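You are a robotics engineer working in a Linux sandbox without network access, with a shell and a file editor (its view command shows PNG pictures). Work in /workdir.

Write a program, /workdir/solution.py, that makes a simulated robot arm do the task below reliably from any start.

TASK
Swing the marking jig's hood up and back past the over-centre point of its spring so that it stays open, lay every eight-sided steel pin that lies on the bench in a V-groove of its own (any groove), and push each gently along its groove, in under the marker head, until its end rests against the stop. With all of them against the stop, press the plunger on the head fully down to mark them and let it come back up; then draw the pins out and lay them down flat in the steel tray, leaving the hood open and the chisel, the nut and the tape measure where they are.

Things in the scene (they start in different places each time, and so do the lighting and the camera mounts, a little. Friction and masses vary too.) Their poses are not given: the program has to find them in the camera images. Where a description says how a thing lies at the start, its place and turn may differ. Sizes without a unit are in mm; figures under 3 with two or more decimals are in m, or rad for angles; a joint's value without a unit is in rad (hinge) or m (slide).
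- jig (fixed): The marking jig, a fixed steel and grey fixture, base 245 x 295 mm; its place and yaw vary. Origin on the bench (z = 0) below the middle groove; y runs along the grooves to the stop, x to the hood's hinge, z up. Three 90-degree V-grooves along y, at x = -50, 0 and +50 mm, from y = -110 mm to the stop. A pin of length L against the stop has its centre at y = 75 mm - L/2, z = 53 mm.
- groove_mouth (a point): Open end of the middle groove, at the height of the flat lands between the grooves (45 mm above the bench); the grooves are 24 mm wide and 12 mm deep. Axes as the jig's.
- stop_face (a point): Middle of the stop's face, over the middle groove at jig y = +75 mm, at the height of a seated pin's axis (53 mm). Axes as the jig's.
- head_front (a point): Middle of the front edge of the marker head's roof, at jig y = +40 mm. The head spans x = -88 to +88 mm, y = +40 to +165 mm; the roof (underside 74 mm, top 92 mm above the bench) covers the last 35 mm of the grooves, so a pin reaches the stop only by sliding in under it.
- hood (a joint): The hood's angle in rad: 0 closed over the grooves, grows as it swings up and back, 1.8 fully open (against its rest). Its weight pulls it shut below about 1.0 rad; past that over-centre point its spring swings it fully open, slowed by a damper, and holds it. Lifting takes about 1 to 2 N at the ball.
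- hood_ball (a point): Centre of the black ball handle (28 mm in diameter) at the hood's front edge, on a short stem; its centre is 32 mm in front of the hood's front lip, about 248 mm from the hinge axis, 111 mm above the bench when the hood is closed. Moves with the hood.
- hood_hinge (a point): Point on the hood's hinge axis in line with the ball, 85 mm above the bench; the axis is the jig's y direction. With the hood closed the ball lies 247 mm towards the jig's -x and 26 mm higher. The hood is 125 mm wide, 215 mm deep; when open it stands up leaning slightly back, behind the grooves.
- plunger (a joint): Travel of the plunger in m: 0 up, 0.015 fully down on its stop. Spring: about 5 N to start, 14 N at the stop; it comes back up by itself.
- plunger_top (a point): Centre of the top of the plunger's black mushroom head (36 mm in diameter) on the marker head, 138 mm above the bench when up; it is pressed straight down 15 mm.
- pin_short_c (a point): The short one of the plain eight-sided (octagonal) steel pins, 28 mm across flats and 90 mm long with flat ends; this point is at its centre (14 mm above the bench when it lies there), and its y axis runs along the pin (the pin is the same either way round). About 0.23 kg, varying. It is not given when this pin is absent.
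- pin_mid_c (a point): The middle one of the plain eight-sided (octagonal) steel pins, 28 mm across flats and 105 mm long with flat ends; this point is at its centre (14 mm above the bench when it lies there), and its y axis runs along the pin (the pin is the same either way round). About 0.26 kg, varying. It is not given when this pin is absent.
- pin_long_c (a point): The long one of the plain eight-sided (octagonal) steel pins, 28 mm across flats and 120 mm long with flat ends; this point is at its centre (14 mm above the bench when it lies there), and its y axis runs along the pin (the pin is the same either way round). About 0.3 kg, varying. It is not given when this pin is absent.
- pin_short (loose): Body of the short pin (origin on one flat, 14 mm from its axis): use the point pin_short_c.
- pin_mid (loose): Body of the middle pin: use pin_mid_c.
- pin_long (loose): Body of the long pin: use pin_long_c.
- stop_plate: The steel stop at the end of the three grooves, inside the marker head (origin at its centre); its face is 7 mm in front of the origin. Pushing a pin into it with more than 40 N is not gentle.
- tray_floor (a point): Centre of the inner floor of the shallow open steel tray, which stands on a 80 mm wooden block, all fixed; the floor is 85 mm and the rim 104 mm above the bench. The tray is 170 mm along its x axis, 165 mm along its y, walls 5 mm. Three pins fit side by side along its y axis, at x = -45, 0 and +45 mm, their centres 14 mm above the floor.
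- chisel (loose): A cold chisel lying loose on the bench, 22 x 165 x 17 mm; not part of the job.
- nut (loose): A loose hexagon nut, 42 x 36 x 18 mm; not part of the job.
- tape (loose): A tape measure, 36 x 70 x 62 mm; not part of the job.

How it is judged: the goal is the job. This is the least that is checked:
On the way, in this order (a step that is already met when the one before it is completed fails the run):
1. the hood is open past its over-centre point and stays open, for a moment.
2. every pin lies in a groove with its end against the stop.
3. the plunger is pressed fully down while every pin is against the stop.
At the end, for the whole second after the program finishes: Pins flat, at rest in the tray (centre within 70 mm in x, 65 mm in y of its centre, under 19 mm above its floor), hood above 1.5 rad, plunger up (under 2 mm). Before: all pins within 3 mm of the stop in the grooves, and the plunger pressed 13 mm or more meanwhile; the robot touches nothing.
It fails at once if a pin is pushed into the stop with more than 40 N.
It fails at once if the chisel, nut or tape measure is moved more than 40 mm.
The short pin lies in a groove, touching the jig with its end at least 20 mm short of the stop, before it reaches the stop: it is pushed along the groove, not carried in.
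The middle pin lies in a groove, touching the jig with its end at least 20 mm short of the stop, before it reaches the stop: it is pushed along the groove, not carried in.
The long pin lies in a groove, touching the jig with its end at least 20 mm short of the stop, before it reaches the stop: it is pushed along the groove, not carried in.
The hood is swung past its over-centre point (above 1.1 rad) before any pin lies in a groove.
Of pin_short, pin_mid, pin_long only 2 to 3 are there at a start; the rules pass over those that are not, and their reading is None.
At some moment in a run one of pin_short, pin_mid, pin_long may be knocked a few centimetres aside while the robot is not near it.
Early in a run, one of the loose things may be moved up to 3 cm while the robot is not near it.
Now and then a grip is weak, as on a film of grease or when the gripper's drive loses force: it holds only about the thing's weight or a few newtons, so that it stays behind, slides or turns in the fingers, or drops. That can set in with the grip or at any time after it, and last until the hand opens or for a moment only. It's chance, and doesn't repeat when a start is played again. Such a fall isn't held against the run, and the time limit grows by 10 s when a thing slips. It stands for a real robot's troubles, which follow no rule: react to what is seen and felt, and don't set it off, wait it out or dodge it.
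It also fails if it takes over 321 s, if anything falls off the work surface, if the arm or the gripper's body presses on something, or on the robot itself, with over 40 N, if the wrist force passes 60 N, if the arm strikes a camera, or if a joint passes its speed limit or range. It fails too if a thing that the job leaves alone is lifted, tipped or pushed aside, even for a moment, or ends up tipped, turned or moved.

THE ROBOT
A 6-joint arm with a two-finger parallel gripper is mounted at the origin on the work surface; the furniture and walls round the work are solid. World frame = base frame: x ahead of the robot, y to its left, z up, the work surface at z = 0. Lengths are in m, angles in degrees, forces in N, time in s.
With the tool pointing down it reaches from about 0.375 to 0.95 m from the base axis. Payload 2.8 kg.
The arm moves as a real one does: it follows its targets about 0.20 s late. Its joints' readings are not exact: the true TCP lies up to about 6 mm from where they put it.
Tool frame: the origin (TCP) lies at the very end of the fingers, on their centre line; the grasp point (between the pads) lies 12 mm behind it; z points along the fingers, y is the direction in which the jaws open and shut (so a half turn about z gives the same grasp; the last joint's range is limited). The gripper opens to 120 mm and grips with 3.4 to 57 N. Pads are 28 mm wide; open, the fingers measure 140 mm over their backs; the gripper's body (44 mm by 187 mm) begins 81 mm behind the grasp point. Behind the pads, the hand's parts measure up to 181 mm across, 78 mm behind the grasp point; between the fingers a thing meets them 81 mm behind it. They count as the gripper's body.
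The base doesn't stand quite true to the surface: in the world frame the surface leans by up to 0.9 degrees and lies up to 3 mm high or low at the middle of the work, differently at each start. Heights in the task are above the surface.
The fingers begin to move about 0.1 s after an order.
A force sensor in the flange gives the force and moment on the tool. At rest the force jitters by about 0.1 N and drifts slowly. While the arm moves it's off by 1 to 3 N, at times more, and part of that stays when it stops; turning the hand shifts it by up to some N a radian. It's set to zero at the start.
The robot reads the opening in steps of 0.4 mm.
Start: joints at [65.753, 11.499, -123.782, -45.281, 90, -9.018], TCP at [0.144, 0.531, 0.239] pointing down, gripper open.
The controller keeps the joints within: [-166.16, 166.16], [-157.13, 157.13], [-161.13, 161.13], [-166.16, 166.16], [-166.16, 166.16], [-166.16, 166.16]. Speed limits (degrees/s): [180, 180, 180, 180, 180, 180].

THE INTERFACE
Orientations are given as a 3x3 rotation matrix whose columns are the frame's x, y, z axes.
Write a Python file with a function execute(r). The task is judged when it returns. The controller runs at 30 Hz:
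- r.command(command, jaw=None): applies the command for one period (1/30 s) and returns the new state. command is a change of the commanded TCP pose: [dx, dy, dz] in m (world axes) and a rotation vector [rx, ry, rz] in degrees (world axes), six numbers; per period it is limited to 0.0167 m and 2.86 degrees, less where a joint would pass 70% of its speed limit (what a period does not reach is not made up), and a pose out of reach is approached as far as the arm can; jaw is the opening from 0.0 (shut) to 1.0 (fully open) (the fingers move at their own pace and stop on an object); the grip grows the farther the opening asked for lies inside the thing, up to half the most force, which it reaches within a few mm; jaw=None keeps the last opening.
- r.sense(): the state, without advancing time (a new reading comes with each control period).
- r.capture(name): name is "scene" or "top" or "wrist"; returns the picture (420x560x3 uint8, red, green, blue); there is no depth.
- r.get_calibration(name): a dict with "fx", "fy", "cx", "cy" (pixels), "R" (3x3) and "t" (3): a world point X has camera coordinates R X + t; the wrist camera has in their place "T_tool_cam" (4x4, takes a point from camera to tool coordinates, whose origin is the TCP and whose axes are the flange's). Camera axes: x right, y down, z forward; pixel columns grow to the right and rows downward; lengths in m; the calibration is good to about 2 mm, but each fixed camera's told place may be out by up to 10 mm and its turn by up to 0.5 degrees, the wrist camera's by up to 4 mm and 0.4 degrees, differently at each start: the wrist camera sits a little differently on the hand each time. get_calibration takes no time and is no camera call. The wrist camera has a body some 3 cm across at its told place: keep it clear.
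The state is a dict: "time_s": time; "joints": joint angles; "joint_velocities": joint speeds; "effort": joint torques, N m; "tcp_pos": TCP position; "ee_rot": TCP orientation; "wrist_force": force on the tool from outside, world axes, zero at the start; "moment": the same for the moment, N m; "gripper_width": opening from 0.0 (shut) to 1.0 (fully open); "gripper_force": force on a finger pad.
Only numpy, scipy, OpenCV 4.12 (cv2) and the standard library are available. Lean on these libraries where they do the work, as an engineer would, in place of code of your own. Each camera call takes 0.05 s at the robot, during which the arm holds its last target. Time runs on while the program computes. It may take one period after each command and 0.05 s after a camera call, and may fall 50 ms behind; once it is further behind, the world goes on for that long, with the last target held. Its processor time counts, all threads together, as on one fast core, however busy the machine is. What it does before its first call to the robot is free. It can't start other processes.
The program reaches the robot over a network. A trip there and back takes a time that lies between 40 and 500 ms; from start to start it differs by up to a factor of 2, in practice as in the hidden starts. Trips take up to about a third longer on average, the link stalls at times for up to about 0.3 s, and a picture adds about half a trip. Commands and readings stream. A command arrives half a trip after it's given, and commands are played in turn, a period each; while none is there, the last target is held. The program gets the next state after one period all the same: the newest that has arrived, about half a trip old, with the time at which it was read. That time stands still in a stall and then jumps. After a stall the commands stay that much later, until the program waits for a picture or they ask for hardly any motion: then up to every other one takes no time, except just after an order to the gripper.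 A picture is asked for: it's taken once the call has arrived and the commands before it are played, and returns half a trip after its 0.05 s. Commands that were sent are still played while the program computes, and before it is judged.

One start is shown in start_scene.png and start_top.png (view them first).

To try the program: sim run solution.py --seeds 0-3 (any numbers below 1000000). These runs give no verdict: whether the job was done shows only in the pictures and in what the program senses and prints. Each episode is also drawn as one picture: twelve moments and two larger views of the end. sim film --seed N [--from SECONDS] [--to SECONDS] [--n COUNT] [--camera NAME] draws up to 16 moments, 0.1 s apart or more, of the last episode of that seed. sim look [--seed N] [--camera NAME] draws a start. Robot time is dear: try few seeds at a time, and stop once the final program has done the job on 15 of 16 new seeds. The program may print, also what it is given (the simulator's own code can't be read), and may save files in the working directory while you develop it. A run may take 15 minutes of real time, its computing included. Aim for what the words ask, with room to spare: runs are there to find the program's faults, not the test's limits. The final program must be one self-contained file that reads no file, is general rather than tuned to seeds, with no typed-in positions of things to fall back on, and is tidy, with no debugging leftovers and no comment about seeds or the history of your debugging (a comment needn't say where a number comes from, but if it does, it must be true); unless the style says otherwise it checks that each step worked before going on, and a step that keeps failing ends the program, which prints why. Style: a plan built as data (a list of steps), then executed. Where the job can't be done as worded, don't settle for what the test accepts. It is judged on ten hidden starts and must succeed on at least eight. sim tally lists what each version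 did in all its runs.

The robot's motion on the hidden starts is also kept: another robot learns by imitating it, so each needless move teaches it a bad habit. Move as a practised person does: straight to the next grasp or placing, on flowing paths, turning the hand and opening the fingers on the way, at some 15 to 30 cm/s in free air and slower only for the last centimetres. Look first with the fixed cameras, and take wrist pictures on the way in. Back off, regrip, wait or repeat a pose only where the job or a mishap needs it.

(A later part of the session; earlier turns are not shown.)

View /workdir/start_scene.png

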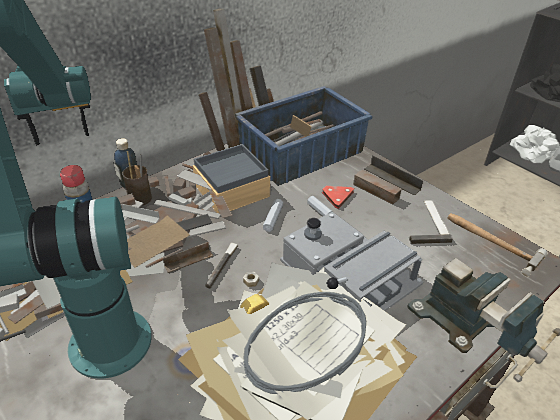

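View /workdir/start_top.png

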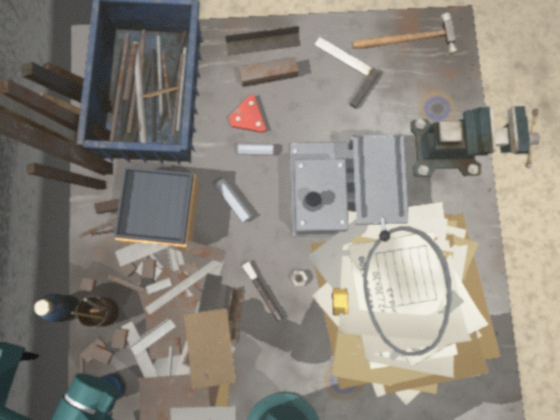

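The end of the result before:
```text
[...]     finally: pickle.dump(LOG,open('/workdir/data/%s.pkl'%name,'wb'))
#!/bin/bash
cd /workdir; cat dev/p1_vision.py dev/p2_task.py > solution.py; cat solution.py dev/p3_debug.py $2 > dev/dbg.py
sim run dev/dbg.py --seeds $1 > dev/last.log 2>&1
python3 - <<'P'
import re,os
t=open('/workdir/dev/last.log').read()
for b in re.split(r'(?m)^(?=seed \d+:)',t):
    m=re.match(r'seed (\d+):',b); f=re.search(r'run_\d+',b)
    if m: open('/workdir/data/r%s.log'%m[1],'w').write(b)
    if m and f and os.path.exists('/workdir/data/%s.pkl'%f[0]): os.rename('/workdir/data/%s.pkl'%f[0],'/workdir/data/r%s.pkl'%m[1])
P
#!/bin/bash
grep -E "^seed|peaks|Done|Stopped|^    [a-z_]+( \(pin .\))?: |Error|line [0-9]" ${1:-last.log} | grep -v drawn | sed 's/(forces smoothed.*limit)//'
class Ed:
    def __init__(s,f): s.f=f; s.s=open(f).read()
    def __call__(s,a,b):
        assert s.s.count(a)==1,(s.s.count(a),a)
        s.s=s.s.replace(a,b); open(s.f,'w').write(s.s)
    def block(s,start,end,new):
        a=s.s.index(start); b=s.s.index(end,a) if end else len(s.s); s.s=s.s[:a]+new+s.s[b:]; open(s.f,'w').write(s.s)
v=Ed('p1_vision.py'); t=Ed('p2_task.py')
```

```bash
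cd /workdir; sed -n 288,300p dev/p2_task.py; sed -n 636,680p dev/p1_vision.py; ls dev; cat dev/drop.py; sim tally | tail -30
```

```text
                   for frame, box in ((self.tray, TRAY_BOX), (self.jig, BASE_BOX), (self.jig, HEAD_BOX))]
        views = [view.without(bodies) for view in views]
        guesses = pose(self.scrap_corner(), self.jig[:3, :3]) @ nudges(range(-70, 140, 14), range(-92, 95, 14),
                                                                       yaw=range(0, 180, 20))
        return find_covered_pin(views, guesses[self.on_free_bench(guesses[:, :3, 3])], lengths, self.tint)

    def stray_pins(self, top, pin):
        """The places where the top picture shows a pin that none of the others accounts for."""
        poses = [self.jig @ np.linalg.inv(self.jig_from_above) @ T for T in find_plain_pins(top, lambda point: True)]
        return [T[:3, 3] for T in poses if all(distance(T, other.pose) > 0.025 for other in self.others(pin))
                and self.resting(pin)(T[None], pin.length)[0]][:2]

    def at_height(self, point, height):
def separate(sightings):
    """The sightings, best first, without those that overlap a better one."""
    kept = []
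    for sighting in sorted(sightings, key=by_score, reverse=True):
        if all(axis_gap(other.pose, other.length, sighting.pose[:3, 3]) > 0.024 for other in kept):
            kept.append(sighting)
    return kept


def in_groove(jig, x, y):
    """A pin's pose in the groove at x, with its centre at y and its axis pointing away from the stop."""
    return jig @ pose((x, y, SEATED_Z), turn("z", -90))


def find_pins_in_grooves(view, jig, grooves, lengths):
    """The best sighting in each of the grooves, where the roof may hide a pin's far end."""
    view = view.without([apply(jig, box_corners(ROOF_BOX))])
    return separate(best_sighting([view], length, in_groove(jig, x, STOP_Y - length / 2) @ nudges(range(0, 130, 2)),
                                  (3, 1, 1, 1, 0.3, 0.3)) for x, length in product(grooves, lengths))
brief.sh
bump.py
cap.log
cap.py
core.py
dbg.py
drop.py
drops.txt
e1.py
e10.py
e11.py
e12.py
e13.py
e14.py
e15.py
e16.py
e17.py
e18.py
e19.py
e2.py
e3.py
e4.py
e5.py
e6.py
e7.py
e8.py
e9.py
ed.py
go.sh
hand.py
jig.py
last.log
p1.bak
p1_vision.py
p2.bak
p2_task.py
p3_debug.py
prof.py
show.py
t10.py
t11.py
t12.py
t13.py
t14.py
t15.py
t16.py
t2.py
t3.py
t4.py
t5.py
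t6.py
t7.py
t8.py
t9.py
t_top.py
t_w.py
trace.py
tri.py
util.py
x1.py
x2.py
x3.py
x5.py
xlib.py

# ======== injected drops (development only)
import random
HOODS,DROPS=eval(open("/workdir/dev/drops.txt").read())
class Dropper(Rec):
    hw=None; hold=0; n=0; wait=None; until=0
    def command(s,c,j=None):
        job=JOB[0] if JOB else None
        if j is not None and abs(j-LIGHT_GRIP/FULL_OPENING)<1e-6 and HOODS: s.hw=round(HOODS.pop(0)*30)
        if s.hw is not None:
            s.hw-=1
            if s.hw==0: j=0.33; say('DROP hood')
            if s.hw==-9: j=LIGHT_GRIP/FULL_OPENING; s.hw=None
        elif j is not None and abs(j-FIRM_GRIP/FULL_OPENING)<1e-6:
            s.wait=DROPS[s.n] if s.n<len(DROPS) else None; s.n+=1; s.hold=0
        elif j is not None: s.wait=None
        if s.wait is not None and job and any(p.known=='held' for p in job.scene.pins):
            s.hold+=1; k=round(s.wait*30)
            if s.hold==k: j=0.34; say('DROP',local(job.scene.jig,job.arm.hand[:3,3])*1e3)
            if s.hold==k+DUR: j=FIRM_GRIP/FULL_OPENING; s.wait=None
        return Rec.command(s,c,j)
DUR=9
_R=Rec
def execute(r):
    name='run_%d'%int.from_bytes(os.urandom(5),'big'); print(name)
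    try: _execute(Dropper(r))
    except Exception: print(traceback.format_exc())
    finally: pickle.dump(LOG,open('/workdir/data/%s.pkl'%name,'wb'))
versions 1-6: 65 runs
version 7, dev/x3.py: 4 runs, on seeds 1-2,5-6; peak wrist force 2 N, highest fall 0 mm, largest shift of a thing to be left alone 0 mm
version 8, dev/x5.py: 7 runs, on seeds 1-2,5-7,22,24; peak wrist force 2 N, highest fall 0 mm, largest shift of a thing to be left alone 0 mm
version 9, dev/dbg.py: 1 runs, on seeds 8; peak wrist force 37 N, highest fall 3 mm, largest shift of a thing to be left alone 0 mm
version 10, dev/dbg.py: 3 runs, on seeds 1,3,8; peak wrist force 67 N, highest fall 3 mm, largest shift of a thing to be left alone 0 mm
version 11, dev/dbg.py: 4 runs, on seeds 3,13-14,31; peak wrist force 52 N, highest fall 4 mm, largest shift of a thing to be left alone 0 mm
version 12, dev/dbg.py: 4 runs, on seeds 3,7,13,31; peak wrist force 30 N, highest fall 2 mm, largest shift of a thing to be left alone 6 mm
version 13, dev/dbg.py: 2 runs, on seeds 8-9; peak wrist force 30 N, highest fall 119 mm, largest shift of a thing to be left alone 0 mm
version 14, dev/dbg.py: 3 runs, on seeds 8,10-11; peak wrist force 47 N, highest fall 78 mm, largest shift of a thing to be left alone 28 mm
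version 15, dev/dbg.py: 4 runs, on seeds 2,6,17,30; peak wrist force 48 N, highest fall 3 mm, largest shift of a thing to be left alone 0 mm
version 16, dev/dbg.py: 4 runs, on seeds 2,5-6,9; peak wrist force 45 N, highest fall 3 mm, largest shift of a thing to be left alone 0 mm
version 17, dev/dbg.py: 4 runs, on seeds 2,100-102; peak wrist force 29 N, highest fall 2 mm, largest shift of a thing to be left alone 0 mm
version 18, dev/dbg.py: 2 runs, on seeds 2,102; peak wrist force 60 N, highest fall 5 mm, largest shift of a thing to be left alone 0 mm
The program as it stands hasn't run.
```

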